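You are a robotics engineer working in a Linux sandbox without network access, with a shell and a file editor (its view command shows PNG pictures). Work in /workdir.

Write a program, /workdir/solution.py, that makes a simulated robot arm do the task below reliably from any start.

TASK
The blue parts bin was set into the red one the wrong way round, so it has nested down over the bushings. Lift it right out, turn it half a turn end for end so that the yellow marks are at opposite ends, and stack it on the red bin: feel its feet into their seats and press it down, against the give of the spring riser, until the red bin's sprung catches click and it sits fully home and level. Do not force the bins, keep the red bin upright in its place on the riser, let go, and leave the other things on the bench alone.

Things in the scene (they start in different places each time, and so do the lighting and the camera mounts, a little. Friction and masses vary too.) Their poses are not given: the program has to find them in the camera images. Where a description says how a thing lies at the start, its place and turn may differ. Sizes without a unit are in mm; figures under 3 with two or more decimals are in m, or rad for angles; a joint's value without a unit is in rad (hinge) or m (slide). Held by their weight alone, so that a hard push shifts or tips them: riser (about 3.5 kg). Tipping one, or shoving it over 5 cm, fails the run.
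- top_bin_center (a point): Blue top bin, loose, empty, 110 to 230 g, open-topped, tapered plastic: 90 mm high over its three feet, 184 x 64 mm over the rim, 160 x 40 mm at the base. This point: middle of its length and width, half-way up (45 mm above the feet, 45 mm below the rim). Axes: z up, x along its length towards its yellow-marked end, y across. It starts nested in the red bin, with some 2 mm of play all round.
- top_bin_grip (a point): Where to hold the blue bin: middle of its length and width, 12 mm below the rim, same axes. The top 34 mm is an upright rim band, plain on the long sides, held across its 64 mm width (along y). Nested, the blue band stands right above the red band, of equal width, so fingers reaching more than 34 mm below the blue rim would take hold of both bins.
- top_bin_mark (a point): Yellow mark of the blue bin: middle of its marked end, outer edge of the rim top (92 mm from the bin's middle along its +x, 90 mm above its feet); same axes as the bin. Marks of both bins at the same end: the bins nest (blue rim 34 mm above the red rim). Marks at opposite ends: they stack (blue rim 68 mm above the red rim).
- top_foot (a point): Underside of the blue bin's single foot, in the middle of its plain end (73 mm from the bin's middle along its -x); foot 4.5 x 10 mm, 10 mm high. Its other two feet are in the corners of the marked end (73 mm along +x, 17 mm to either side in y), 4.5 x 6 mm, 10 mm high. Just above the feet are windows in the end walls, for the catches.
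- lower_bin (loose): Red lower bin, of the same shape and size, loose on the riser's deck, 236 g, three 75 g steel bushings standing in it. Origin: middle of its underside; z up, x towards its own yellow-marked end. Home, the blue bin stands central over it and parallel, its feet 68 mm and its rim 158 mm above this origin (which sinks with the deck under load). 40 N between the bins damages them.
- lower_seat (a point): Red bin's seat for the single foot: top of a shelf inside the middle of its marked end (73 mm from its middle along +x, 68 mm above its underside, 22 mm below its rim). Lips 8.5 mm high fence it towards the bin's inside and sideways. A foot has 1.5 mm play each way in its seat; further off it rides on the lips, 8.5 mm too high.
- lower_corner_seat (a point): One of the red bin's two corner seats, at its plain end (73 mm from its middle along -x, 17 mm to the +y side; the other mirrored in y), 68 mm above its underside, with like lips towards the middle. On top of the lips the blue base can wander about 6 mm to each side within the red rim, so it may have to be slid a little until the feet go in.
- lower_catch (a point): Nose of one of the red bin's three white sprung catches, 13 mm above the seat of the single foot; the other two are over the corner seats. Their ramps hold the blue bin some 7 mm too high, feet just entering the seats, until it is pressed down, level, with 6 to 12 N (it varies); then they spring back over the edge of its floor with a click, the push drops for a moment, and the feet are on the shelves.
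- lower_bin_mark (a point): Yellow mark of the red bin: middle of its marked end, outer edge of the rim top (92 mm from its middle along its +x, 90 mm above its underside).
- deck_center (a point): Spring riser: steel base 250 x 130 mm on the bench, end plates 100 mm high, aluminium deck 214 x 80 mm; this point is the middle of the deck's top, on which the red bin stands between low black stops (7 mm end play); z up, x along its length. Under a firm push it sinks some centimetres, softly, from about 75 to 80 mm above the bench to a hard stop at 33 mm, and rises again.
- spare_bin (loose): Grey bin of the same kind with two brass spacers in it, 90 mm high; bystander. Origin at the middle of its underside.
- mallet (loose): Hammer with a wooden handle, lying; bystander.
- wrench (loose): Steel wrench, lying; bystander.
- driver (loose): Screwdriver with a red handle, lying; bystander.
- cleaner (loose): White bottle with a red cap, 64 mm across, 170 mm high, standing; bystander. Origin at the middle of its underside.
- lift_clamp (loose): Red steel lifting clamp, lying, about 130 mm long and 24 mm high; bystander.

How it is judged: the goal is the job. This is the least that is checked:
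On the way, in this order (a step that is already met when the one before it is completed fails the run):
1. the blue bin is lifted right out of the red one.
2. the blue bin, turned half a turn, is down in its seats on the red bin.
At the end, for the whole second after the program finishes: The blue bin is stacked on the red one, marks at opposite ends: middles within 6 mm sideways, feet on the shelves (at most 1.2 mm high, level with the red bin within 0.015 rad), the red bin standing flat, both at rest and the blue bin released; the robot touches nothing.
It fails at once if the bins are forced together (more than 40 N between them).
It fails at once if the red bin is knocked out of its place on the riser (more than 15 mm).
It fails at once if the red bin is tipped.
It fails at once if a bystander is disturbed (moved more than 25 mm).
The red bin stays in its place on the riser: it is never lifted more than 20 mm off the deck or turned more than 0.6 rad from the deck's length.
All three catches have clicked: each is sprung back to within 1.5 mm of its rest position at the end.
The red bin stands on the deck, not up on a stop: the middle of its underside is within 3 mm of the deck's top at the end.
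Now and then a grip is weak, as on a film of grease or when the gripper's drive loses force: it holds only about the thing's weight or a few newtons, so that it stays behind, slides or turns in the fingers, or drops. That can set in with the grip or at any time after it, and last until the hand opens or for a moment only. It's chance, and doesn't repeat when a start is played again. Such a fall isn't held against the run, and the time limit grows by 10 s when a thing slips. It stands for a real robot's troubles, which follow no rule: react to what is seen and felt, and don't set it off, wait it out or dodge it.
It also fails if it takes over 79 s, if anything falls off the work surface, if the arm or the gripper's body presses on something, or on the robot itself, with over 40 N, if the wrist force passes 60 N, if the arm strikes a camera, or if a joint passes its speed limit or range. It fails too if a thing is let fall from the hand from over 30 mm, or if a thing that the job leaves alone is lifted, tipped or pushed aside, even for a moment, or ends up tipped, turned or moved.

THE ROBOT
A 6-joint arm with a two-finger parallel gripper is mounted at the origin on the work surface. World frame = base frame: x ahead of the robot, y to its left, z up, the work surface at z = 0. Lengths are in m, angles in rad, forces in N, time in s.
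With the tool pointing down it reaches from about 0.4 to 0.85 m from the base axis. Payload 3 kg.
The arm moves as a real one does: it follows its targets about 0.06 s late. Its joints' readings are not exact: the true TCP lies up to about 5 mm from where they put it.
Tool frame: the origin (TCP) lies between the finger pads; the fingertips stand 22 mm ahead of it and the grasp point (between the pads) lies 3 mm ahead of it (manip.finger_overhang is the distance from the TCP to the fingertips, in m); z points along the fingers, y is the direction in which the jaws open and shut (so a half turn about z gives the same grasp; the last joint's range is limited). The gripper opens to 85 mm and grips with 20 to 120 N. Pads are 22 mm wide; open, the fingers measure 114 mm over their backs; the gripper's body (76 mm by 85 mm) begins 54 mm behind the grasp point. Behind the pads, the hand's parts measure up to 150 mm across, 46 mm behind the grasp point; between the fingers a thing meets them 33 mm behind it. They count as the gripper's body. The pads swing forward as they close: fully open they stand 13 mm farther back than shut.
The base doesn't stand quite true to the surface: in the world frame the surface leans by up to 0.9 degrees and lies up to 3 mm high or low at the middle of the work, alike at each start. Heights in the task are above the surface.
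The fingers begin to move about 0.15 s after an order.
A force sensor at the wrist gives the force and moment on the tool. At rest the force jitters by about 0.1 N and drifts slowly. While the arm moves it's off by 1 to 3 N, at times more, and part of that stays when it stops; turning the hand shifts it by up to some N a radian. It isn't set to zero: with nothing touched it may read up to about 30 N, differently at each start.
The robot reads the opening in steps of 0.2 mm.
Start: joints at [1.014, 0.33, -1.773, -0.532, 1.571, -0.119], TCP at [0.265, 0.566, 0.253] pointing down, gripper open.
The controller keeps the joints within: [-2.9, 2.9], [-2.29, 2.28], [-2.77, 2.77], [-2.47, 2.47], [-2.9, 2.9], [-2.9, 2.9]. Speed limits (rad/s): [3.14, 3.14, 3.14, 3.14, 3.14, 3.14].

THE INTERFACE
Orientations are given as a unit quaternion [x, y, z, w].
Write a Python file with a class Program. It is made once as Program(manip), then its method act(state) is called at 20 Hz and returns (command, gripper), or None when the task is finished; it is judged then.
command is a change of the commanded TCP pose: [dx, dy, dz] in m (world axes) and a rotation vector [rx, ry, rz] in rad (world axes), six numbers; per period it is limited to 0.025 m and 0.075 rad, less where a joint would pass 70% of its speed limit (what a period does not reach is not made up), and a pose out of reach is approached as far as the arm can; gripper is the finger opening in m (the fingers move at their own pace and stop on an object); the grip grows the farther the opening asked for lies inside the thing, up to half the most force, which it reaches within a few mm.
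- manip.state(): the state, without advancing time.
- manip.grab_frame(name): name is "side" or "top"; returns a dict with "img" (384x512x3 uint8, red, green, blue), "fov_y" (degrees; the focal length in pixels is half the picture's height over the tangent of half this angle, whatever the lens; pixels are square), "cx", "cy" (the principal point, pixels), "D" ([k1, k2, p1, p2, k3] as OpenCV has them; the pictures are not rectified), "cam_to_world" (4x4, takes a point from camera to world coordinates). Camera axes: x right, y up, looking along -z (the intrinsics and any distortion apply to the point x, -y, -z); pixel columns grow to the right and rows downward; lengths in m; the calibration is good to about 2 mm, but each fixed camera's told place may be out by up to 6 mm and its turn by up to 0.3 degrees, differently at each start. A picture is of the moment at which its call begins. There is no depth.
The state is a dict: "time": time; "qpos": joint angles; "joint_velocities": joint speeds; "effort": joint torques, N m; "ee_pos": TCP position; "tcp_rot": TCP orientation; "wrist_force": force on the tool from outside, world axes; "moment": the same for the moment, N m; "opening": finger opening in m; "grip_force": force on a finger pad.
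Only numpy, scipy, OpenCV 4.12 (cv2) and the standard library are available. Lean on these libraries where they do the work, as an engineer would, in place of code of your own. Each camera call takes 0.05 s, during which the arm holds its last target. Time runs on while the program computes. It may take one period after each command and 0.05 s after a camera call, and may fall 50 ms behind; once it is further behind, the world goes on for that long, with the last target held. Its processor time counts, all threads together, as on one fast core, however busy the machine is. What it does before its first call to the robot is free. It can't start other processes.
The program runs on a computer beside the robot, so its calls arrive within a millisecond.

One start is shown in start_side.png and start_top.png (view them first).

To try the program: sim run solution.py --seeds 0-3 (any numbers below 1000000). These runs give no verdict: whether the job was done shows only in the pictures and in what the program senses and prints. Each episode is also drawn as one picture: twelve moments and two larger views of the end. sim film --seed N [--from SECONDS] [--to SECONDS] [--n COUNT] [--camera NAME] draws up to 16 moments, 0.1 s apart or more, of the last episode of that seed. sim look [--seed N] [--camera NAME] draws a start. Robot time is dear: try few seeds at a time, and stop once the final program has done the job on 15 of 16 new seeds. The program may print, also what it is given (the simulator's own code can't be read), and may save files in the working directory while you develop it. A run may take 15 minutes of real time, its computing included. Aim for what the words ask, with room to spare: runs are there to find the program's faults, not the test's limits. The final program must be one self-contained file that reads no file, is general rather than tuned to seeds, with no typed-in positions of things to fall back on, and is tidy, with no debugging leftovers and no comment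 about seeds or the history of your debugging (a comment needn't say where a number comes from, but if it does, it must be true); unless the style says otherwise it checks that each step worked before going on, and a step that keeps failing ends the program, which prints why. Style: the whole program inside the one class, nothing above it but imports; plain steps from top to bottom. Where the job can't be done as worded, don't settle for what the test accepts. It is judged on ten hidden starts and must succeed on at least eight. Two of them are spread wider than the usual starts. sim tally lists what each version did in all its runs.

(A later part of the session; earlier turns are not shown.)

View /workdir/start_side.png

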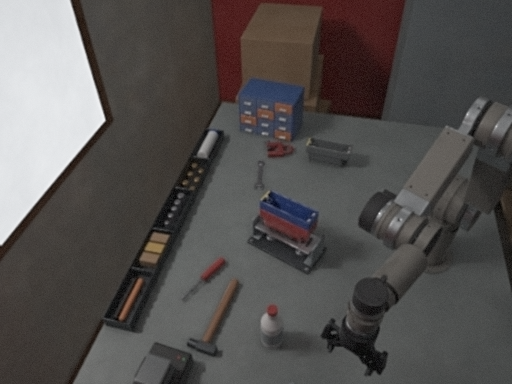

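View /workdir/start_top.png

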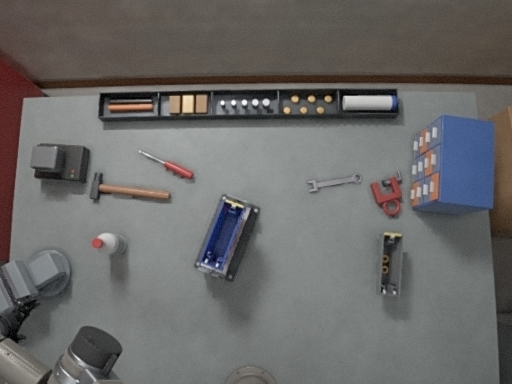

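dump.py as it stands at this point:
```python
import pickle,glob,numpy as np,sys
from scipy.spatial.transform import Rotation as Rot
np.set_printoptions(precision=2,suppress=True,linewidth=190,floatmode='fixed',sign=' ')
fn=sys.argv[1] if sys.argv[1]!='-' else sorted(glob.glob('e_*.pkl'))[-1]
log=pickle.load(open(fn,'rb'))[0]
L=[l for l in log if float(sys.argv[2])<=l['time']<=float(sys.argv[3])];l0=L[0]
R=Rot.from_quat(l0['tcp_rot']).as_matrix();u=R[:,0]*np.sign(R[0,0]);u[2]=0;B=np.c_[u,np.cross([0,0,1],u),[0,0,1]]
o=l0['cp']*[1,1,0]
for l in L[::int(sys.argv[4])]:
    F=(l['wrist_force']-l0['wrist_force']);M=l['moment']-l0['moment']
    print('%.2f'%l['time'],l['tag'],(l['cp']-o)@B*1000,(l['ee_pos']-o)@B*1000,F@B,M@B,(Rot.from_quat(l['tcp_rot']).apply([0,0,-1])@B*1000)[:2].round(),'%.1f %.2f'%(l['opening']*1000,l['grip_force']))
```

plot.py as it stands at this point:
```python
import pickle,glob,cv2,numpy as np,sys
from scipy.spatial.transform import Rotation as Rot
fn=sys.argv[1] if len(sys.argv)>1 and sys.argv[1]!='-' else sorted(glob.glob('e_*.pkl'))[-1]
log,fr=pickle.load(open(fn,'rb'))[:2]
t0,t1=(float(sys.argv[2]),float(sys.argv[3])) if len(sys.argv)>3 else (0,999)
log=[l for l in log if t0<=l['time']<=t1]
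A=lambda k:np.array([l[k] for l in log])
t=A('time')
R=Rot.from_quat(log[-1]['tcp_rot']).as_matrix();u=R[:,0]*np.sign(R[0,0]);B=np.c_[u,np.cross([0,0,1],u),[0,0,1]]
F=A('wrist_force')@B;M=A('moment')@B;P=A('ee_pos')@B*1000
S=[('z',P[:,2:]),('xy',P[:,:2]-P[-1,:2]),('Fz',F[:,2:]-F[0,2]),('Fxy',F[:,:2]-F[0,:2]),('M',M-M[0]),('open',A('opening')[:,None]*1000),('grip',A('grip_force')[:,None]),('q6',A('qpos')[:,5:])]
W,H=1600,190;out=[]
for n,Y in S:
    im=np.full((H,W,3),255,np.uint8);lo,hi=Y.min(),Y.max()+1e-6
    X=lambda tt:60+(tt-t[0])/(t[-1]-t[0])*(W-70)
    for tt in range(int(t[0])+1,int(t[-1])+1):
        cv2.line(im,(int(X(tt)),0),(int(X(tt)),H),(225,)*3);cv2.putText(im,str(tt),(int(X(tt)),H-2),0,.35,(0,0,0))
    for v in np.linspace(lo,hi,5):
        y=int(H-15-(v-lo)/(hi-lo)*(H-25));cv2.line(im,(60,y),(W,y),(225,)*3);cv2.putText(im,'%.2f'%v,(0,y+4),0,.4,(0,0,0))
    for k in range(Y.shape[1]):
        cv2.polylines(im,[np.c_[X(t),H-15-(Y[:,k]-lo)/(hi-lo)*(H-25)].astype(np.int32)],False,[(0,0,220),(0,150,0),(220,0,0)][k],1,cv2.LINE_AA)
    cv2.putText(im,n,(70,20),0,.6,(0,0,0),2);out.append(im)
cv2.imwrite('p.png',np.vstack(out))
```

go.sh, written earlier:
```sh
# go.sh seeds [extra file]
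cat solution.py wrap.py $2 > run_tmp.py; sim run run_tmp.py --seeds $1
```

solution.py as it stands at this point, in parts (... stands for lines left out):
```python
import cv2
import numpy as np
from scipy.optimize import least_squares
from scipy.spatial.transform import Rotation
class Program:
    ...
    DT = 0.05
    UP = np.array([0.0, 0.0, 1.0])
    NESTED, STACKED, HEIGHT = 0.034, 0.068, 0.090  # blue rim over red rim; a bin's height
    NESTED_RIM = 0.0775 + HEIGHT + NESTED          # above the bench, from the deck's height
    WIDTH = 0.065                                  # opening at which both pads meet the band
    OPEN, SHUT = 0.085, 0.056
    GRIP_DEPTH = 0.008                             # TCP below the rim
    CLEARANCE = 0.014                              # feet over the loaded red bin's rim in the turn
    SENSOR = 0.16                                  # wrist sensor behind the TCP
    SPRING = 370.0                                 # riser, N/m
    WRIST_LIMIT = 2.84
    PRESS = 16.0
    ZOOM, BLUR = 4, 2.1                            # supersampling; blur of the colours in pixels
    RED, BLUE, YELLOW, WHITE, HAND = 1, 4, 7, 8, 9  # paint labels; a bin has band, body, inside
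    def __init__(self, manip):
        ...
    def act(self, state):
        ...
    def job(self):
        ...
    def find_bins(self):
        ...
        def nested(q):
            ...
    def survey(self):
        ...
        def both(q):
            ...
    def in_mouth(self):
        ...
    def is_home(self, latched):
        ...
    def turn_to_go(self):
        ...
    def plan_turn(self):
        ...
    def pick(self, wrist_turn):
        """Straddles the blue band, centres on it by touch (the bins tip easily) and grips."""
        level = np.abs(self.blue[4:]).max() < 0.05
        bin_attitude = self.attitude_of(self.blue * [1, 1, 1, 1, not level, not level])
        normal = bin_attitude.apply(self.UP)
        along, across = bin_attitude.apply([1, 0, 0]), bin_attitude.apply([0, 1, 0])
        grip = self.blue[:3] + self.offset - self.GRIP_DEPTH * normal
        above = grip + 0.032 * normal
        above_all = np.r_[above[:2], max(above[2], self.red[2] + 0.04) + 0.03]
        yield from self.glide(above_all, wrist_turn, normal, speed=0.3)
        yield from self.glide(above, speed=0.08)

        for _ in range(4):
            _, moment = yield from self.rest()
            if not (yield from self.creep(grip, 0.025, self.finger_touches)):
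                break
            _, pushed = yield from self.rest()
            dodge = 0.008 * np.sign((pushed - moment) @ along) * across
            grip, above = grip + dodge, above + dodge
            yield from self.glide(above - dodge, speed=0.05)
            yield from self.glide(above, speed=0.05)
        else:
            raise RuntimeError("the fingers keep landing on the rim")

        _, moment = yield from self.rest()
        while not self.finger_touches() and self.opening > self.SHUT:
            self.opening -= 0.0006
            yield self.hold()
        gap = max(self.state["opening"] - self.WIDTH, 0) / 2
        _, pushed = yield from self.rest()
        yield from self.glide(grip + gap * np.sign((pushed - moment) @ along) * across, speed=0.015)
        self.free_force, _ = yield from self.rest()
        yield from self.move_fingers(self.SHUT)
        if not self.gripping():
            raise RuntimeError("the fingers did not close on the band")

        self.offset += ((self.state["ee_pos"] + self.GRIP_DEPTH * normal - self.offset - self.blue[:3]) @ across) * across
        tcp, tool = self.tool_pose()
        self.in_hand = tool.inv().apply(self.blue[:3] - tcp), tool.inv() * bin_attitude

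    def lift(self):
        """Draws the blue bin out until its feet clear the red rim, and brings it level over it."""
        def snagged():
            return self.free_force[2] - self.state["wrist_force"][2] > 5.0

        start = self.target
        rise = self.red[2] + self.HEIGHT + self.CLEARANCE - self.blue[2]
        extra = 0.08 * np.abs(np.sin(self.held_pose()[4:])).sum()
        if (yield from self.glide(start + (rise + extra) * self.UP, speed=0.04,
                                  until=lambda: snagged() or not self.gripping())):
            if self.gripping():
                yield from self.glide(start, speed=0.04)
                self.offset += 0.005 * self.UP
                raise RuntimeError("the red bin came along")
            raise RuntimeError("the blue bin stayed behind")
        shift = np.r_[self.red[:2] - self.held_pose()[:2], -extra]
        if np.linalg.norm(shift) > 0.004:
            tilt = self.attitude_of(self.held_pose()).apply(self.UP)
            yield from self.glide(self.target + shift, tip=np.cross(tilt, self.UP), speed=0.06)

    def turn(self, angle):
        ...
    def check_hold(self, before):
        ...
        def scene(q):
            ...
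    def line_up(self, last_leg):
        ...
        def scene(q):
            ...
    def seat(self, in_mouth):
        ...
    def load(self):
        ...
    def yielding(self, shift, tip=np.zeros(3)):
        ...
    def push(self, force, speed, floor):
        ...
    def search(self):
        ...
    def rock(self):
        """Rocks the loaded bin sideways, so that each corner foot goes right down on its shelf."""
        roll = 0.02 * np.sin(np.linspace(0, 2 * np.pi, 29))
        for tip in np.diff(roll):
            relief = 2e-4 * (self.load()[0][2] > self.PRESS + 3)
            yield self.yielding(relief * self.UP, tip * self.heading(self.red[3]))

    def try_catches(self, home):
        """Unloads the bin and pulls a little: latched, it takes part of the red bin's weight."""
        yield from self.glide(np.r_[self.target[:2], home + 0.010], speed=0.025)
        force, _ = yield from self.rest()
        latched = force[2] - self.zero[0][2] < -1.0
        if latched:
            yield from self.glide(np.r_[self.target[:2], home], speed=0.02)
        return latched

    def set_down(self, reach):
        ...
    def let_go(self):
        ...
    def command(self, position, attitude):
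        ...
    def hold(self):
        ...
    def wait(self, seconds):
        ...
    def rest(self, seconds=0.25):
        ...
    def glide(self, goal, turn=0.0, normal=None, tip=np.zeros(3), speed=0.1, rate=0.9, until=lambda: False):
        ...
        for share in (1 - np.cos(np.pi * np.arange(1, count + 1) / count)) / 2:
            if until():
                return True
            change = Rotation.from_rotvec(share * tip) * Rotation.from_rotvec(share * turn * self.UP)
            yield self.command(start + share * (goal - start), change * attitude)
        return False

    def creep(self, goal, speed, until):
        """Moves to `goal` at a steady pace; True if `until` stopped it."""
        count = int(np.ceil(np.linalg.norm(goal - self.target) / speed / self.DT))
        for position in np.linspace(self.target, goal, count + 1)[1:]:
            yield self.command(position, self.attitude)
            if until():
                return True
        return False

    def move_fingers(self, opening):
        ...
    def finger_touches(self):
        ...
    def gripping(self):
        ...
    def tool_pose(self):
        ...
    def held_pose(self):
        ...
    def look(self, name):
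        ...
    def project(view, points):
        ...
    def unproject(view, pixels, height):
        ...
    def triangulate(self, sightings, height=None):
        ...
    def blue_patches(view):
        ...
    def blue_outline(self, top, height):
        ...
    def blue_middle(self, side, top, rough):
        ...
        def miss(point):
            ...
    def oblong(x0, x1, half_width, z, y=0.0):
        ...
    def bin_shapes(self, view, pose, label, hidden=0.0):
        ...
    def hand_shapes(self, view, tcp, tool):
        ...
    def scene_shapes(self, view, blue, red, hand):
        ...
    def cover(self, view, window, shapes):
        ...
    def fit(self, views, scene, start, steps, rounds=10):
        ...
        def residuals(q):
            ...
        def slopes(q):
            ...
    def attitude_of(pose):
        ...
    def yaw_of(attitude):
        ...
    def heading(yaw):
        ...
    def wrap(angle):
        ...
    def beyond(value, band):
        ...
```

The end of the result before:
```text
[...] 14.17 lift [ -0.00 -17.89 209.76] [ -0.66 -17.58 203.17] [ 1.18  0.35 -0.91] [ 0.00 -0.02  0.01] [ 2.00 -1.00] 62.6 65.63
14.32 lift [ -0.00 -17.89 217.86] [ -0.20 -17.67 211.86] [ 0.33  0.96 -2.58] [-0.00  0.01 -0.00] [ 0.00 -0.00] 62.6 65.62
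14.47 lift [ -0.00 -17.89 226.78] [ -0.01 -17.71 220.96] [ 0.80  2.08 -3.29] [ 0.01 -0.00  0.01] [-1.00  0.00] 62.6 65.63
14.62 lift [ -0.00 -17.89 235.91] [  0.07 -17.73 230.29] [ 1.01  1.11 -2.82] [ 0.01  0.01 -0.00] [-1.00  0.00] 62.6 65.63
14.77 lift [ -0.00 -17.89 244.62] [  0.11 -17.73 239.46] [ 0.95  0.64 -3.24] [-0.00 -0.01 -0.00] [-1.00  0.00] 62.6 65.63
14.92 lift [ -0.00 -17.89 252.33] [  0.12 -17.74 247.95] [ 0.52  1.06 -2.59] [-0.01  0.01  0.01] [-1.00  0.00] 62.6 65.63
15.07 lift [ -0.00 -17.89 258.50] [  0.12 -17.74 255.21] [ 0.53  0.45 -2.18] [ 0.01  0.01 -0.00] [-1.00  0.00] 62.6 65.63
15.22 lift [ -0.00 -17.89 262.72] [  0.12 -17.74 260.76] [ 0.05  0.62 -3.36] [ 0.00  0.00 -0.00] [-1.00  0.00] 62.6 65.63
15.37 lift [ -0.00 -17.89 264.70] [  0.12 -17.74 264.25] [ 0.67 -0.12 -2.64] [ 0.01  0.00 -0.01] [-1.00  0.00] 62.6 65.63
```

```bash
cd /workdir; python3 dump.py - 2.4 4.6 1; python3 dump.py - 37 48.5 3
```

```text
2.42 pick [   0.00    0.00  226.83] [   0.61    0.26  228.27] [ 0.00  0.00  0.00] [ 0.00  0.00  0.00] [-2.00  0.00] 85.1 0.00
2.47 pick [   0.00    0.00  225.60] [   0.51    0.27  228.14] [-0.06  0.01 -0.17] [-0.02  0.03  0.00] [-2.00  0.00] 85.1 0.00
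2.52 pick [   0.00    0.00  224.37] [   0.47    0.29  227.92] [-0.10  0.43  0.99] [-0.01  0.02  0.00] [-2.00  0.00] 85.1 0.00
2.57 pick [   0.00    0.00  223.14] [   0.43    0.29  226.80] [ 0.10  0.27 -0.45] [-0.03  0.02  0.01] [-2.00  0.00] 85.1 0.00
2.62 pick [   0.00    0.00  221.91] [   0.32    0.31  225.34] [ 0.41  0.12  0.66] [-0.01  0.03 -0.00] [-2.00  0.00] 85.1 0.00
2.67 pick [   0.00    0.00  220.68] [   0.25    0.32  223.92] [-0.09  0.14  0.58] [-0.00  0.03  0.01] [-1.00  0.00] 85.1 0.00
2.72 pick [   0.00    0.00  219.45] [   0.21    0.33  222.59] [-0.14 -0.32  0.20] [-0.02  0.02  0.01] [-1.00  0.00] 85.1 0.00
2.77 pick [   0.00    0.00  218.22] [   0.19    0.33  221.31] [-0.43  0.28  0.18] [-0.01  0.02  0.01] [-1.00  0.00] 85.1 0.00
2.82 pick [   0.00    0.00  216.99] [   0.18    0.33  220.04] [-0.50  0.08  0.47] [-0.03  0.03 -0.00] [-1.00  0.00] 85.1 0.00
2.87 pick [   0.00    0.00  215.76] [   0.17    0.34  218.80] [ 0.11  0.47 -0.10] [-0.02  0.03  0.01] [-1.00  0.00] 85.1 0.00
2.92 pick [   0.00    0.00  214.52] [   0.16    0.34  217.55] [-0.69  0.00 -0.10] [-0.02  0.02  0.01] [-1.00  0.00] 85.1 0.00
2.97 pick [   0.00    0.00  213.29] [   0.16    0.34  216.32] [-0.80  0.29  0.17] [-0.02  0.02  0.00] [-1.00  0.00] 85.1 0.00
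3.02 pick [   0.00    0.00  212.06] [   0.15    0.34  215.08] [-0.27 -0.05 -0.10] [-0.03  0.02  0.02] [-1.00  0.00] 85.1 0.00
3.07 pick [   0.00    0.00  210.83] [   0.15    0.34  213.85] [-0.46  0.10  0.13] [-0.01  0.02 -0.00] [-1.00  0.00] 85.1 0.00
3.12 pick [   0.00    0.00  209.60] [   0.15    0.34  212.61] [ 0.09 -0.30  0.21] [-0.02  0.01  0.02] [-1.00  0.00] 85.1 0.00
3.17 pick [   0.00    0.00  208.37] [   0.14    0.34  211.38] [-0.10  0.13  0.16] [-0.02  0.02 -0.02] [-1.00  0.00] 85.1 0.00
3.22 pick [   0.00    0.00  207.14] [   0.14    0.34  210.15] [ 0.34 -0.05 -0.17] [-0.02  0.02  0.01] [-1.00  0.00] 85.1 0.00
3.27 pick [   0.00    0.00  205.91] [   0.14    0.34  208.91] [ 0.14  0.06 -0.38] [-0.04  0.01 -0.01] [-1.00  0.00] 85.1 0.00
3.32 pick [   0.00    0.00  204.68] [   0.14    0.34  207.68] [-0.34  0.10 -0.21] [-0.01  0.02  0.01] [-1.00  0.00] 85.1 0.00
3.37 pick [   0.00    0.00  204.68] [   0.18    0.29  206.51] [-1.00  0.01  2.45] [-0.23  0.06  0.00] [-1.00  0.00] 85.1 1.40
3.42 pick [   0.00    0.00  204.68] [  0.24  -0.08 205.62] [-0.29 -0.00  2.21] [-0.09  0.12 -0.03] [-2.00  0.00] 85.1 0.95
3.47 pick [   0.00    0.00  204.68] [  0.15  -0.23 205.24] [-0.13  0.26  1.11] [-0.03  0.01  0.01] [-1.00  0.00] 85.1 0.48
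3.52 pick [   0.00    0.00  204.68] [  0.14  -0.26 205.20] [-0.02  0.44  0.75] [ 0.01 -0.01  0.02] [-1.00  0.00] 85.1 0.27
3.57 pick [   0.00    0.00  204.68] [  0.14  -0.25 205.20] [-0.02  0.44  0.59] [ 0.01 -0.01 -0.00] [-1.00  0.00] 85.1 0.28
3.62 pick [   0.00    0.00  204.68] [  0.14  -0.25 205.20] [ 0.18  0.48  0.66] [ 0.02 -0.01  0.02] [-1.00  0.00] 85.1 0.28
3.67 pick [   0.00    0.00  205.35] [  0.14  -0.26 205.20] [ 0.06  0.52  0.71] [ 0.02 -0.01  0.01] [-1.00  0.00] 85.1 0.28
3.72 pick [   0.00    0.00  207.27] [  0.14  -0.25 205.20] [-0.03  0.37  0.74] [ 0.00 -0.00  0.00] [-1.00  0.00] 85.1 0.28
3.77 pick [   0.00    0.00  210.22] [  0.14  -0.25 205.20] [ 0.02  0.49  0.58] [ 0.01 -0.01 -0.00] [-1.00  0.00] 85.1 0.28
3.82 pick [   0.00    0.00  213.83] [ -0.05  -0.23 205.12] [ 2.34 -0.32  1.17] [-0.12 -0.28  0.07] [-1.00  0.00] 85.1 0.76
3.87 pick [   0.00    0.00  217.68] [ -1.71   0.08 205.17] [-0.76  0.33 -1.89] [-0.02  0.02 -0.01] [ 5.00 -1.00] 85.1 0.02
3.92 pick [   0.00    0.00  221.29] [ -2.45   0.22 207.77] [-1.31  0.85 -2.05] [-0.02  0.02  0.00] [ 8.00 -2.00] 85.1 0.00
3.97 pick [   0.00    0.00  224.24] [ -1.98   0.13 212.57] [-0.69  0.57 -2.37] [-0.03  0.02  0.00] [ 7.00 -1.00] 85.1 0.00
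4.02 pick [   0.00    0.00  226.16] [ -1.36   0.02 217.52] [-0.46  0.53 -0.59] [-0.02  0.01 -0.01] [ 5.00 -1.00] 85.1 0.00
4.07 pick [   0.00    0.00  226.83] [ -0.91  -0.06 221.60] [ 0.44  0.73  0.43] [-0.02  0.01  0.00] [ 3.00 -1.00] 85.1 0.00
4.12 pick [   0.00    1.17  226.83] [ -0.61  -0.12 224.40] [ 0.45 -0.34  0.65] [-0.02 -0.00  0.00] [ 2.00 -0.00] 85.1 0.00
4.17 pick [   0.00    4.00  226.83] [ -0.43  -0.15 225.82] [-0.15  0.10  0.14] [-0.02  0.03 -0.01] [ 1.00 -0.00] 85.1 0.00
4.22 pick [   0.01    6.83  226.83] [ -0.41  -0.16 226.27] [-0.15 -0.31 -0.18] [-0.02  0.01 -0.01] [ 0.00 -0.00] 85.1 0.00
4.27 pick [   0.01    8.00  226.83] [ -0.36   0.89 226.48] [ 0.33 -1.13 -0.03] [-0.06  0.02  0.01] [ 0.00 -0.00] 85.1 0.00
4.32 pick [   0.01    8.00  226.83] [ -0.24   3.14 226.72] [ 0.33 -0.16 -0.36] [ 0.01  0.00 -0.01] [-0.00  0.00] 85.1 0.00
4.37 pick [   0.01    8.00  226.83] [ -0.16   4.81 226.88] [ 0.00  0.10  0.71] [ 0.01  0.04  0.01] [-1.00  0.00] 85.1 0.00
4.42 pick [   0.01    8.00  226.83] [ -0.14   5.63 226.95] [-0.26 -0.10 -0.09] [-0.02  0.04  0.01] [-1.00  0.00] 85.1 0.00
4.47 pick [   0.01    8.00  226.83] [ -0.13   6.11 226.99] [-0.31 -0.01 -0.45] [-0.02  0.03 -0.01] [-1.00  0.00] 85.1 0.00
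4.52 pick [   0.01    8.00  226.83] [ -0.13   6.53 227.02] [-0.07 -0.25 -0.21] [-0.02  0.03 -0.00] [-1.00  0.00] 85.1 0.00
4.57 pick [   0.01    8.00  226.83] [ -0.12   6.90 227.04] [-0.07 -0.20 -0.32] [-0.02  0.04 -0.01] [-1.00  0.00] 85.1 0.00
37.00 line_up [   0.00    0.00  264.83] [ -0.74  -0.18 265.49] [ 0.00  0.00  0.00] [ 0.00  0.00  0.00] [-0.00 -1.00] 62.6 67.32
37.26 seat [   2.44    0.70  264.83] [  0.62  -0.45 267.36] [-0.67  0.91  1.51] [ 0.01 -0.00  0.02] [-4.00 -0.00] 62.6 67.31
37.41 seat [   2.44    0.70  264.83] [  2.12  -0.76 267.65] [ 0.65  0.77  0.47] [-0.01 -0.01  0.01] [-5.00 -0.00] 62.6 67.32
37.56 seat [   2.44    0.70  264.83] [  2.26  -0.79 266.43] [ 0.49  0.60  0.15] [ 0.00 -0.02 -0.00] [-3.00 -1.00] 62.6 67.32
37.71 seat [   2.44    0.70  264.08] [  2.42  -0.11 265.80] [ 0.23  0.55 -0.10] [ 0.01 -0.02  0.02] [-2.00 -1.00] 62.6 67.32
37.86 seat [   2.44    0.70  261.83] [   2.80    0.64  264.59] [ 0.16  0.11 -0.08] [ 0.00 -0.01  0.01] [-1.00 -1.00] 62.6 67.32
38.01 seat [   2.44    0.70  259.58] [   4.66    0.57  264.65] [ 0.10  0.43 -0.26] [-0.00 -0.02  0.03] [-7.00  0.00] 62.6 67.32
38.16 seat [   2.40    0.70  257.33] [   3.88    0.82  261.21] [ 0.01  0.74 -0.08] [-0.00 -0.02  0.02] [-5.00 -0.00] 62.6 67.32
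38.31 seat [   2.41    0.70  255.08] [   3.18    0.96  257.97] [ 0.29 -0.15  0.06] [-0.01 -0.01  0.00] [-3.00 -1.00] 62.6 67.32
38.46 seat [   2.41    0.70  252.83] [   2.81    0.77  255.27] [ 0.52  0.54  0.07] [ 0.02 -0.01  0.01] [-2.00  1.00] 62.6 67.32
38.61 seat [   2.41    0.70  250.58] [   2.66    0.80  252.81] [ 0.45  0.09 -0.14] [ 0.01 -0.02  0.00] [-2.00  0.00] 62.6 67.32
38.76 seat [   2.41    0.70  248.33] [   2.59    0.82  250.47] [ 0.42  0.10  1.04] [ 0.00 -0.02  0.03] [-2.00  0.00] 62.6 67.32
38.91 seat [   2.41    0.70  246.08] [   2.56    0.82  248.17] [ 0.19  0.39  0.07] [-0.00 -0.01  0.01] [-2.00  0.00] 62.6 67.32
39.06 seat [   2.41    0.70  243.83] [   2.54    0.82  245.90] [ 0.02  0.59 -0.09] [ 0.01 -0.01  0.01] [-2.00  0.00] 62.6 67.32
39.21 seat [   2.41    0.70  241.58] [   2.54    0.83  243.64] [ 0.18  0.91  0.45] [ 0.00 -0.03  0.02] [-2.00  0.00] 62.6 67.32
39.36 seat [   2.41    0.70  239.33] [   2.72    0.79  241.67] [ 1.57  0.84  1.78] [ 0.01 -0.23  0.01] [-2.00  1.00] 62.6 67.36
39.51 seat [   2.42    0.70  237.08] [   2.72    0.79  239.44] [ 1.60  0.32  2.95] [-0.00 -0.25  0.01] [-2.00  1.00] 62.6 67.44
39.66 seat [   2.43    0.70  234.98] [   2.67    0.80  237.16] [ 1.32  0.21  3.51] [-0.00 -0.17  0.01] [-2.00  1.00] 62.6 67.54
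39.81 seat [   2.43    0.70  232.88] [   2.65    0.80  235.01] [ 0.94  0.68  4.47] [-0.00 -0.08  0.01] [-2.00  0.00] 62.6 67.63
39.96 seat [   2.40    0.70  230.78] [   2.60    0.81  232.87] [ 0.10 -0.08  4.54] [ 0.02 -0.05 -0.00] [-2.00  0.00] 62.6 67.69
40.11 seat [   2.36    0.70  228.68] [   2.56    0.82  230.73] [-0.10  0.39  4.70] [-0.00 -0.06  0.01] [-2.00  1.00] 62.6 67.72
40.26 seat [   2.36    0.70  226.58] [   2.53    0.83  228.62] [ 0.61  0.78  5.78] [-0.00 -0.06  0.02] [-3.00  1.00] 62.6 67.76
40.41 seat [   2.34    0.70  224.48] [   2.51    0.83  226.50] [ 1.02  0.26  3.79] [-0.01 -0.04 -0.00] [-3.00  1.00] 62.6 67.79
40.56 seat [   2.12    0.70  222.38] [   2.37    0.85  224.26] [-2.69 -0.23  5.99] [-0.09  0.45  0.01] [-2.00  1.00] 62.6 68.04
40.71 seat [   1.97    0.71  220.28] [   2.27    0.88  222.42] [-1.32  0.14  6.70] [-0.05  0.26  0.02] [-4.00  1.00] 62.6 68.14
40.86 seat [   1.94    0.72  218.18] [   2.25    0.88  220.42] [-0.84  0.57  7.97] [-0.05  0.24  0.00] [-5.00  1.00] 62.6 68.25
41.01 seat [   1.93    0.73  216.08] [   2.26    0.88  218.41] [-0.52  0.57  8.81] [-0.01  0.30  0.01] [-5.00  1.00] 62.6 68.34
41.16 seat [   1.88    0.75  213.98] [   2.29    0.87  216.40] [-0.95  0.38  9.61] [-0.00  0.35  0.02] [-5.00  1.00] 62.6 68.44
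41.31 seat [   1.81    0.75  211.88] [   2.29    0.87  214.41] [-0.83  0.23 10.46] [ 0.01  0.36  0.00] [-5.00  1.00] 62.6 68.53
41.46 seat [   1.66    0.80  210.13] [   2.29    0.87  212.42] [-1.83  0.34 12.24] [ 0.02  0.36  0.00] [-6.00  1.00] 62.6 68.62
41.61 seat [   1.64    0.81  209.08] [   2.22    0.89  211.07] [-0.51  0.57 10.90] [ 0.02  0.19  0.01] [-6.00  1.00] 62.6 68.60
41.76 seat [   1.60    0.83  208.03] [   2.23    0.89  210.08] [-0.98  0.57 11.57] [ 0.04  0.24  0.01] [-7.00  1.00] 62.6 68.64
41.91 seat [   1.54    0.85  206.98] [   2.22    0.89  209.09] [-0.78  0.57 11.99] [ 0.04  0.20  0.01] [-7.00  1.00] 62.6 68.68
42.06 seat [   1.53    0.85  205.93] [   2.22    0.89  208.11] [-0.59  0.66 12.35] [ 0.04  0.22 -0.00] [-7.00  2.00] 62.6 68.74
42.21 seat [   1.50    0.87  204.88] [   2.23    0.89  207.10] [-0.75  0.46 12.76] [ 0.05  0.23  0.01] [-7.00  2.00] 62.6 68.79
42.36 seat [   1.49    0.87  203.83] [   2.24    0.89  206.11] [-0.55  0.51 13.01] [ 0.06  0.27  0.01] [-7.00  2.00] 62.6 68.84
42.51 seat [   1.46    0.88  202.78] [   2.25    0.89  205.10] [-0.52  0.60 13.36] [ 0.07  0.27  0.01] [-7.00  2.00] 62.6 68.88
42.66 seat [   1.40    0.91  201.73] [   2.25    0.89  204.11] [-0.99  1.11 13.66] [ 0.08  0.28  0.00] [-8.00  2.00] 62.6 68.92
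42.81 seat [   1.36    0.92  200.68] [   2.24    0.89  203.13] [-0.63  0.48 13.61] [ 0.09  0.26 -0.01] [-8.00  2.00] 62.6 68.97
42.96 seat [   1.31    0.95  199.63] [   2.23    0.89  202.14] [-0.91  0.50 14.01] [ 0.09  0.24  0.00] [-8.00  2.00] 62.6 69.01
43.11 seat [   1.24    0.97  198.58] [   2.23    0.89  201.15] [-1.10  1.06 14.47] [ 0.09  0.23  0.00] [-8.00  2.00] 62.6 69.06
43.26 seat [   1.21    0.99  197.53] [   2.22    0.90  200.18] [-0.60  0.93 14.84] [ 0.10  0.21  0.03] [-8.00  2.00] 62.6 69.11
43.41 seat [   1.18    1.00  196.48] [   2.22    0.90  199.19] [-0.70  0.78 15.57] [ 0.11  0.21  0.00] [-9.00  2.00] 62.6 69.15
43.56 seat [   1.15    1.01  195.43] [   2.22    0.89  198.19] [-0.57  0.96 15.75] [ 0.12  0.22  0.01] [-9.00  2.00] 62.6 69.20
43.71 rock [   1.15    0.65  194.73] [   2.24    0.89  197.19] [-0.61  0.53 16.23] [ 0.12  0.26  0.01] [-9.00  2.00] 62.6 69.25
43.86 rock [  1.08  -0.43 194.72] [   2.29    1.24  196.86] [-1.19 -3.88 15.20] [-1.17  0.44 -0.01] [-9.00 -0.00] 62.6 69.17
44.01 rock [  0.90  -1.20 194.72] [   2.53    1.76  196.87] [-1.73 -4.61 15.85] [-1.43  0.52 -0.13] [-10.00  -7.00] 62.6 69.16
44.16 rock [  0.72  -1.26 194.72] [   2.56    1.46  196.87] [-2.21 -4.15 15.86] [-1.31  0.63 -0.14] [-11.00  -9.00] 62.6 69.18
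44.31 rock [  0.55  -0.76 194.73] [   2.56    1.46  196.87] [-2.09 -4.13 15.70] [-1.32  0.62 -0.14] [-11.00  -9.00] 62.6 69.18
44.46 rock [   0.70    0.30  194.73] [   2.04    0.90  196.50] [  3.70   2.02  15.19] [ 0.55 -0.60 -0.07] [-10.00  -4.00] 62.6 69.10
44.61 rock [   0.99    1.32  194.72] [   2.21    2.24  196.94] [  3.30   3.37  14.86] [ 0.98 -0.44  0.01] [-10.00   7.00] 62.6 69.11
44.76 rock [   1.32    1.71  194.72] [   2.14    3.15  196.56] [  4.84   2.85  15.45] [ 0.88 -0.81  0.02] [-8.00 14.00] 62.6 69.29
44.91 rock [   1.80    1.26  194.73] [   2.06    3.25  196.05] [  5.10   2.06  15.94] [ 0.73 -0.87  0.03] [-7.00 15.00] 62.6 69.29
45.06 rock [   2.27    0.28  194.73] [   2.06    3.47  195.79] [ 4.28 -0.49 16.26] [-0.07 -0.74  0.01] [-7.00 14.00] 62.6 69.28
45.21 rock [   2.27    0.28  195.48] [   1.96    3.65  195.40] [ 3.65 -3.31 16.25] [-1.05 -0.76 -0.05] [-4.00  8.00] 62.6 69.25
45.36 rock [   2.27    0.28  197.67] [   1.82    3.73  195.19] [ 4.49 -3.27 16.73] [-1.04 -0.91  0.00] [-2.00  8.00] 62.6 69.23
45.51 rock [   2.27    0.28  201.16] [   1.48    3.88  194.83] [ 4.37 -2.99 14.83] [-0.88 -1.07  0.01] [ 3.00  6.00] 62.6 69.19
45.66 rock [   2.27    0.28  205.70] [   1.03    4.11  197.39] [ 3.75 -2.60 11.39] [-0.69 -1.00  0.00] [ 6.00  5.00] 62.6 68.76
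45.81 rock [   2.27    0.28  210.99] [   0.82    4.21  201.68] [ 2.82 -2.14  9.28] [-0.59 -0.92 -0.00] [ 7.00  5.00] 62.6 68.46
45.96 rock [   2.27    0.28  216.67] [   0.62    4.30  206.64] [ 2.91 -1.42  7.08] [-0.49 -0.85  0.02] [ 8.00  4.00] 62.6 68.18
46.11 rock [   2.27    0.28  222.34] [   0.52    4.29  212.74] [ 1.34  0.08  1.84] [-0.35 -0.45 -0.09] [ 9.00  2.00] 62.6 67.63
46.26 rock [   2.27    0.28  227.64] [   1.18    2.90  220.92] [-0.55  0.96  0.02] [ 0.19 -0.17  0.07] [ 6.00 -0.00] 62.6 67.34
46.41 rock [   2.27    0.28  232.18] [   1.72    1.40  227.91] [-0.34  2.19 -2.59] [ 0.15 -0.13  0.04] [ 3.00  0.00] 62.6 67.15
46.56 rock [   2.27    0.28  235.66] [   2.00    0.65  233.10] [-0.55  0.61 -2.17] [ 0.09 -0.05  0.02] [ 2.00  1.00] 62.6 67.10
46.71 rock [   2.27    0.28  237.86] [   2.19    0.52  236.66] [-0.08 -0.18 -3.39] [-0.05  0.01 -0.00] [ 1.00 -0.00] 62.6 66.97
46.86 rock [   2.27    0.28  238.60] [   2.30    0.45  238.65] [ 0.01  0.43 -2.61] [-0.00  0.01  0.01] [ 0.00  0.00] 62.6 66.96
47.01 rock [   2.27    0.28  238.60] [   2.40    0.43  239.20] [-0.41  0.33 -1.64] [ 0.01 -0.00  0.01] [-0.00  0.00] 62.6 67.03
47.16 rock [   2.27    0.28  238.60] [   2.41    0.43  239.21] [-0.37  0.34 -1.73] [ 0.02  0.02  0.00] [-0.00  0.00] 62.6 67.04
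47.31 rock [   2.27    0.28  236.88] [   2.41    0.42  239.21] [ 0.12  0.03 -1.82] [-0.08 -0.09  0.01] [-0.00  0.00] 62.6 67.09
47.46 rock [   2.27    0.28  232.89] [   2.70    0.36  239.53] [-0.55  0.13 -2.95] [ 0.02  0.13  0.03] [-2.00  0.00] 62.6 67.05
47.61 rock [   2.27    0.28  229.40] [   4.49    0.02  237.86] [ 1.75  0.19  4.30] [ 0.18 -0.14 -0.01] [-9.00  2.00] 62.6 67.70
47.76 let_go [   2.27    0.28  228.60] [   3.61    0.18  232.47] [ 2.65  0.31  4.99] [-0.14 -0.39  0.00] [-5.00  1.00] 62.6 67.83
47.91 let_go [   2.27    0.28  228.60] [   2.86    0.33  230.34] [ 2.27  0.08  3.19] [-0.18 -0.44  0.01] [-2.00  1.00] 62.6 67.68
48.06 let_go [   2.27    0.28  228.60] [   2.60    0.38  229.66] [ 2.47 -0.51  3.43] [-0.18 -0.47  0.01] [-1.00  0.00] 62.6 67.66
48.21 let_go [   2.27    0.28  228.60] [   2.34    0.44  229.15] [ 1.07  0.16  2.21] [ 0.00 -0.02  0.00] [ 0.00  0.00] 64.6 0.00
48.36 let_go [   2.27    0.28  228.60] [   2.30    0.45  229.06] [ 0.66  0.27  2.50] [ 0.01 -0.02  0.01] [ 0.00  0.00] 69.0 0.00
```

```bash
cd /workdir; python3 - <<'E'
s=open('solution.py').read()
def rep(a,b):
    global s
    assert s.count(a)==1,a
    s=s.replace(a,b)
rep('''            _, pushed = yield from self.rest()
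            dodge = 0.008 * np.sign((pushed - moment) @ along) * across
''','''            dodge = 0.009 * (yield from self.side_touched(moment, along)) * across
''')
rep('''            self.opening -= 0.0006''','''            self.opening -= 0.0008''')
rep('''        _, pushed = yield from self.rest()
        yield from self.glide(grip + gap * np.sign((pushed - moment) @ along) * across, speed=0.015)
        self.free_force, _ = yield from self.rest()
''','''        grip = self.state["ee_pos"] + gap * (yield from self.side_touched(moment, along)) * across
        yield from self.glide(grip, speed=0.02)
        yield from self.settle()
        self.free_force, _ = yield from self.rest(0.2)
''')
rep('''    def lift(self):''','''    def side_touched(self, free_moment, along):
        """+1 if the finger on the left of `along` has just met the bin, -1 for the other."""
        total = 0.0
        for _ in range(5):
            total += self.state["grip_force"] * (self.state["moment"] - free_moment) @ along
            yield self.hold()
        return np.sign(total)

    def lift(self):''')
rep('''    def creep(self''','''    def settle(self):
        """Waits until joint friction has let the arm reach its target."""
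        for _ in range(25):
            if np.linalg.norm((self.state["ee_pos"] - self.target)[:2]) < 0.0006:
                return
            yield self.hold()

    def creep(self''')
rep('''        level = np.abs(self.blue[4:]).max() < 0.05
        bin_attitude = self.attitude_of(self.blue * [1, 1, 1, 1, not level, not level])
''','''        tilt = self.blue[4:] * (np.abs(self.blue[4:]) > [0.04, 0.12])  # less is within the cameras' error
        bin_attitude = self.attitude_of(np.r_[self.blue[:4], tilt])
''')
rep("roll = 0.02 * np.sin(np.linspace(0, 2 * np.pi, 29))","roll = 0.015 * np.sin(np.linspace(0, 2 * np.pi, 25))")
rep("home + 0.010], speed=0.025)","home + 0.013], speed=0.03)")
open('solution.py','w').write(s)
E
cat > off.py <<'E'

_B2=Program
class Program(_B2):
    def line_up(s,last):
        yield from super().line_up(last)
        if last:
            u=s.heading(s.red[3]);n=np.cross(s.UP,u);a,b,c=OFF
            yield from s.glide(s.target+a*u+b*n,c,speed=.01)
E
(cat off.py; echo "OFF=(0.004,0,0)") > x.py; sh go.sh 3 x.py; python3 plot.py - 14 80; cp p.png p1.png
(cat off.py; echo "OFF=(0,0.004,0)") > x.py; sh go.sh 5 x.py; python3 plot.py - 14 80
```

View /workdir/p1.png

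View /workdir/p.png

```text
seed 3: stopped at 79.00 s: out of time (79.0 s, 2.98 s of it while the program computed)
  peaks (forces smoothed over 0.04 s; joint_speed as a share of its limit): {'wrist_N': 2.31, 'joint_speed': 0.39}
  printed:
      fit find_bins [578.1 -25.6 429.7] 0.09
      picked: offset [-0.7  1.6  0. ] q6 -0.60 open 62.8
    Trouble: the blue bin slipped in the fingers
      times pick 0.0 lift 8.2 turn 10.0 set_down 12.2 let_go 14.1
      hold -1/-3/-56/0.26 -0/-3/-57/0.24 -0/-3/-57/0.23 -0/-3/-8/0.20 -1/-5/3/0.17 -2/-3/57/0.17 -2/-3/86/0.22 3/-10/136/0.23
      fit survey [ 578.8  -19.2  249.9 5431.9   17.8  -19.2    1.5   -1.9] 0.23
      survey: along 1.5 across 5.1 dz 84.1 (vs rest 82.2) togo -1.860 pitch 0.018 roll -0.019
      picked: offset [-2.7 -0.2  0. ] q6 0.69 open 62.6
    Trouble: the blue bin slipped in the fingers
      times pick 17.3 lift 24.3 turn 25.0 set_down 25.7 let_go 27.4
      hold 3/-6/8/0.22 4/-8/81/0.23 5/-10/124/0.26
      fit survey [ 579.6  -26.2  251.7 5245.6   33.4  -13.9    1.4   -2.1] 0.23
      survey: along -0.6 across -1.6 dz 86.2 (vs rest 84.1) togo -1.674 pitch 0.033 roll -0.014
      picked: offset [-2.7 -0.2  0. ] q6 0.86 open 62.6
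    Trouble: the blue bin slipped in the fingers
      times pick 30.6 lift 36.9 turn 37.4 set_down 37.6 let_go 39.2
      hold 4/-12/81/0.26
      fit survey [ 579.9  -24.9  252.4 5250.7   37.5    1.     1.5   -1.8] 0.23
      survey: along 0.1 across -0.6 dz 86.5 (vs rest 84.8) togo -1.679 pitch 0.037 roll 0.001
      picked: offset [-2.7 -0.1  0. ] q6 0.86 open 62.6
    Trouble: the blue bin slipped in the fingers
      times pick 42.4 lift 48.8 turn 49.3 set_down 49.4 let_go 51.0
      hold 3/-11/100/0.26
      fit survey [ 580.7  -23.4  252.1 5251.8   27.5  -21.8    1.5   -1.7] 0.24
      survey: along 1.5 across 0.4 dz 86.2 (vs rest 84.5) togo -1.680 pitch 0.028 roll -0.022
      picked: offset [-2.8 -0.2  0. ] q6 0.86 open 62.6
    Trouble: the blue bin slipped in the fingers
      times pick 54.2 lift 60.8 turn 61.3 set_down 61.5 let_go 63.0
      hold 3/-10/114/0.26
      fit survey [ 581.5  -23.3  251.4 5262.6   36.8  -14.1    1.8   -1.6] 0.23
      survey: along 2.0 across 0.2 dz 85.3 (vs rest 83.7) togo -1.691 pitch 0.037 roll -0.014
      picked: offset [-2.7 -0.1  0. ] q6 0.85 open 62.6
    Trouble: the blue bin slipped in the fingers
      times pick 66.2 lift 72.6 turn 73.2 set_down 73.3 let_go 74.9
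      hold 3/-10/109/0.26
      fit survey [ 581.9  -23.3  252.1 5267.7   42.4  -10.8    1.5   -2. ] 0.24
      survey: along 2.6 across 0.0 dz 86.5 (vs rest 84.5) togo -1.696 pitch 0.042 roll -0.011
seed 3 drawn, picture: /workdir/pics/film_7_3.png
1 run
seed 5: stopped at 79.00 s: out of time (79.0 s, 1.4 s of it while the program computed)
  peaks (forces smoothed over 0.04 s; joint_speed as a share of its limit): {'wrist_N': 15.24, 'joint_speed': 0.41}
  printed:
      fit find_bins [ 553.1  121.9 6082. ] 0.10
      picked: offset [-0.9 -4.2  0. ] q6 0.28 open 62.8
      hold -0/-3/13/0.13 -1/-3/25/0.12 -2/-3/63/0.13 1/-3/54/0.13 3/-2/29/0.13 1/-5/45/0.14 0/-5/20/0.15 -4/-6/-13/0.14 -5/-6/10/0.13
      fit line_up [ 2.   6.4 -0.1  3.1 -1.3] 0.13
      times pick 0.0 lift 7.1 turn 8.9 line_up 11.4 set_down 12.1 let_go 13.8
      fit survey [ 551.5  115.5  244.  4500.     0.7   41.9   -0.5   -0.3] 0.18
      survey: along 0.2 across -4.8 dz 77.3 (vs rest 77.0) togo -1.562 pitch 0.001 roll 0.042
      picked: offset [-2.  -3.9  0. ] q6 -1.29 open 63.0
      hold -3/-0/14/0.14 -3/-1/-3/0.14 -3/-1/-20/0.15 -2/0/-47/0.17 -2/1/-60/0.15 -0/1/-52/0.14 -0/1/-51/0.14 0/1/-23/0.12 0/1/2/0.13
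      fit line_up [-0.1  0.7  0.2  3.1  3.1] 0.12
      pull F [-0.7 -0.1  0.5] Mc(cNm) [ 0.6 -7.  -0.9] tilt(mrad) [-0.8 -1.1] moved [  0.1  -0.6 -22.8]
      pull F [-0.4 -0.3  0.4] Mc(cNm) [ 6.  -7.2  1.8] tilt(mrad) [-1.2 -1. ] moved [  0.   -0.  -22.8]
      pull F [-0.1  0.2  0.1] Mc(cNm) [-2.4 -2.4 -0.6] tilt(mrad) [-3.2 -0.6] moved [  0.6  -0.4 -22.8]
    Trouble: the catches did not click
      times pick 17.1 lift 26.8 turn 27.6 line_up 30.2 seat 31.1 rock 37.0 search 40.5 rock 47.1 search 50.6 rock 57.4 set_down 60.4 let_go 61.3
      fit survey [ 555.6  135.4  242.7 2936.9    5.3  141.2    0.4    2.7] 0.15
      survey: along -0.9 across 15.4 dz 73.0 (vs rest 75.6) togo 0.001 pitch 0.005 roll 0.141
      picked: offset [-2.  -3.9 -0. ] q6 0.36 open 62.8
      hold -1/-3/20/0.13
      fit line_up [ 0.9 -4.   0.1  5.1  2.9] 0.12
seed 5 drawn, picture: /workdir/pics/film_8_5.png
1 run
```

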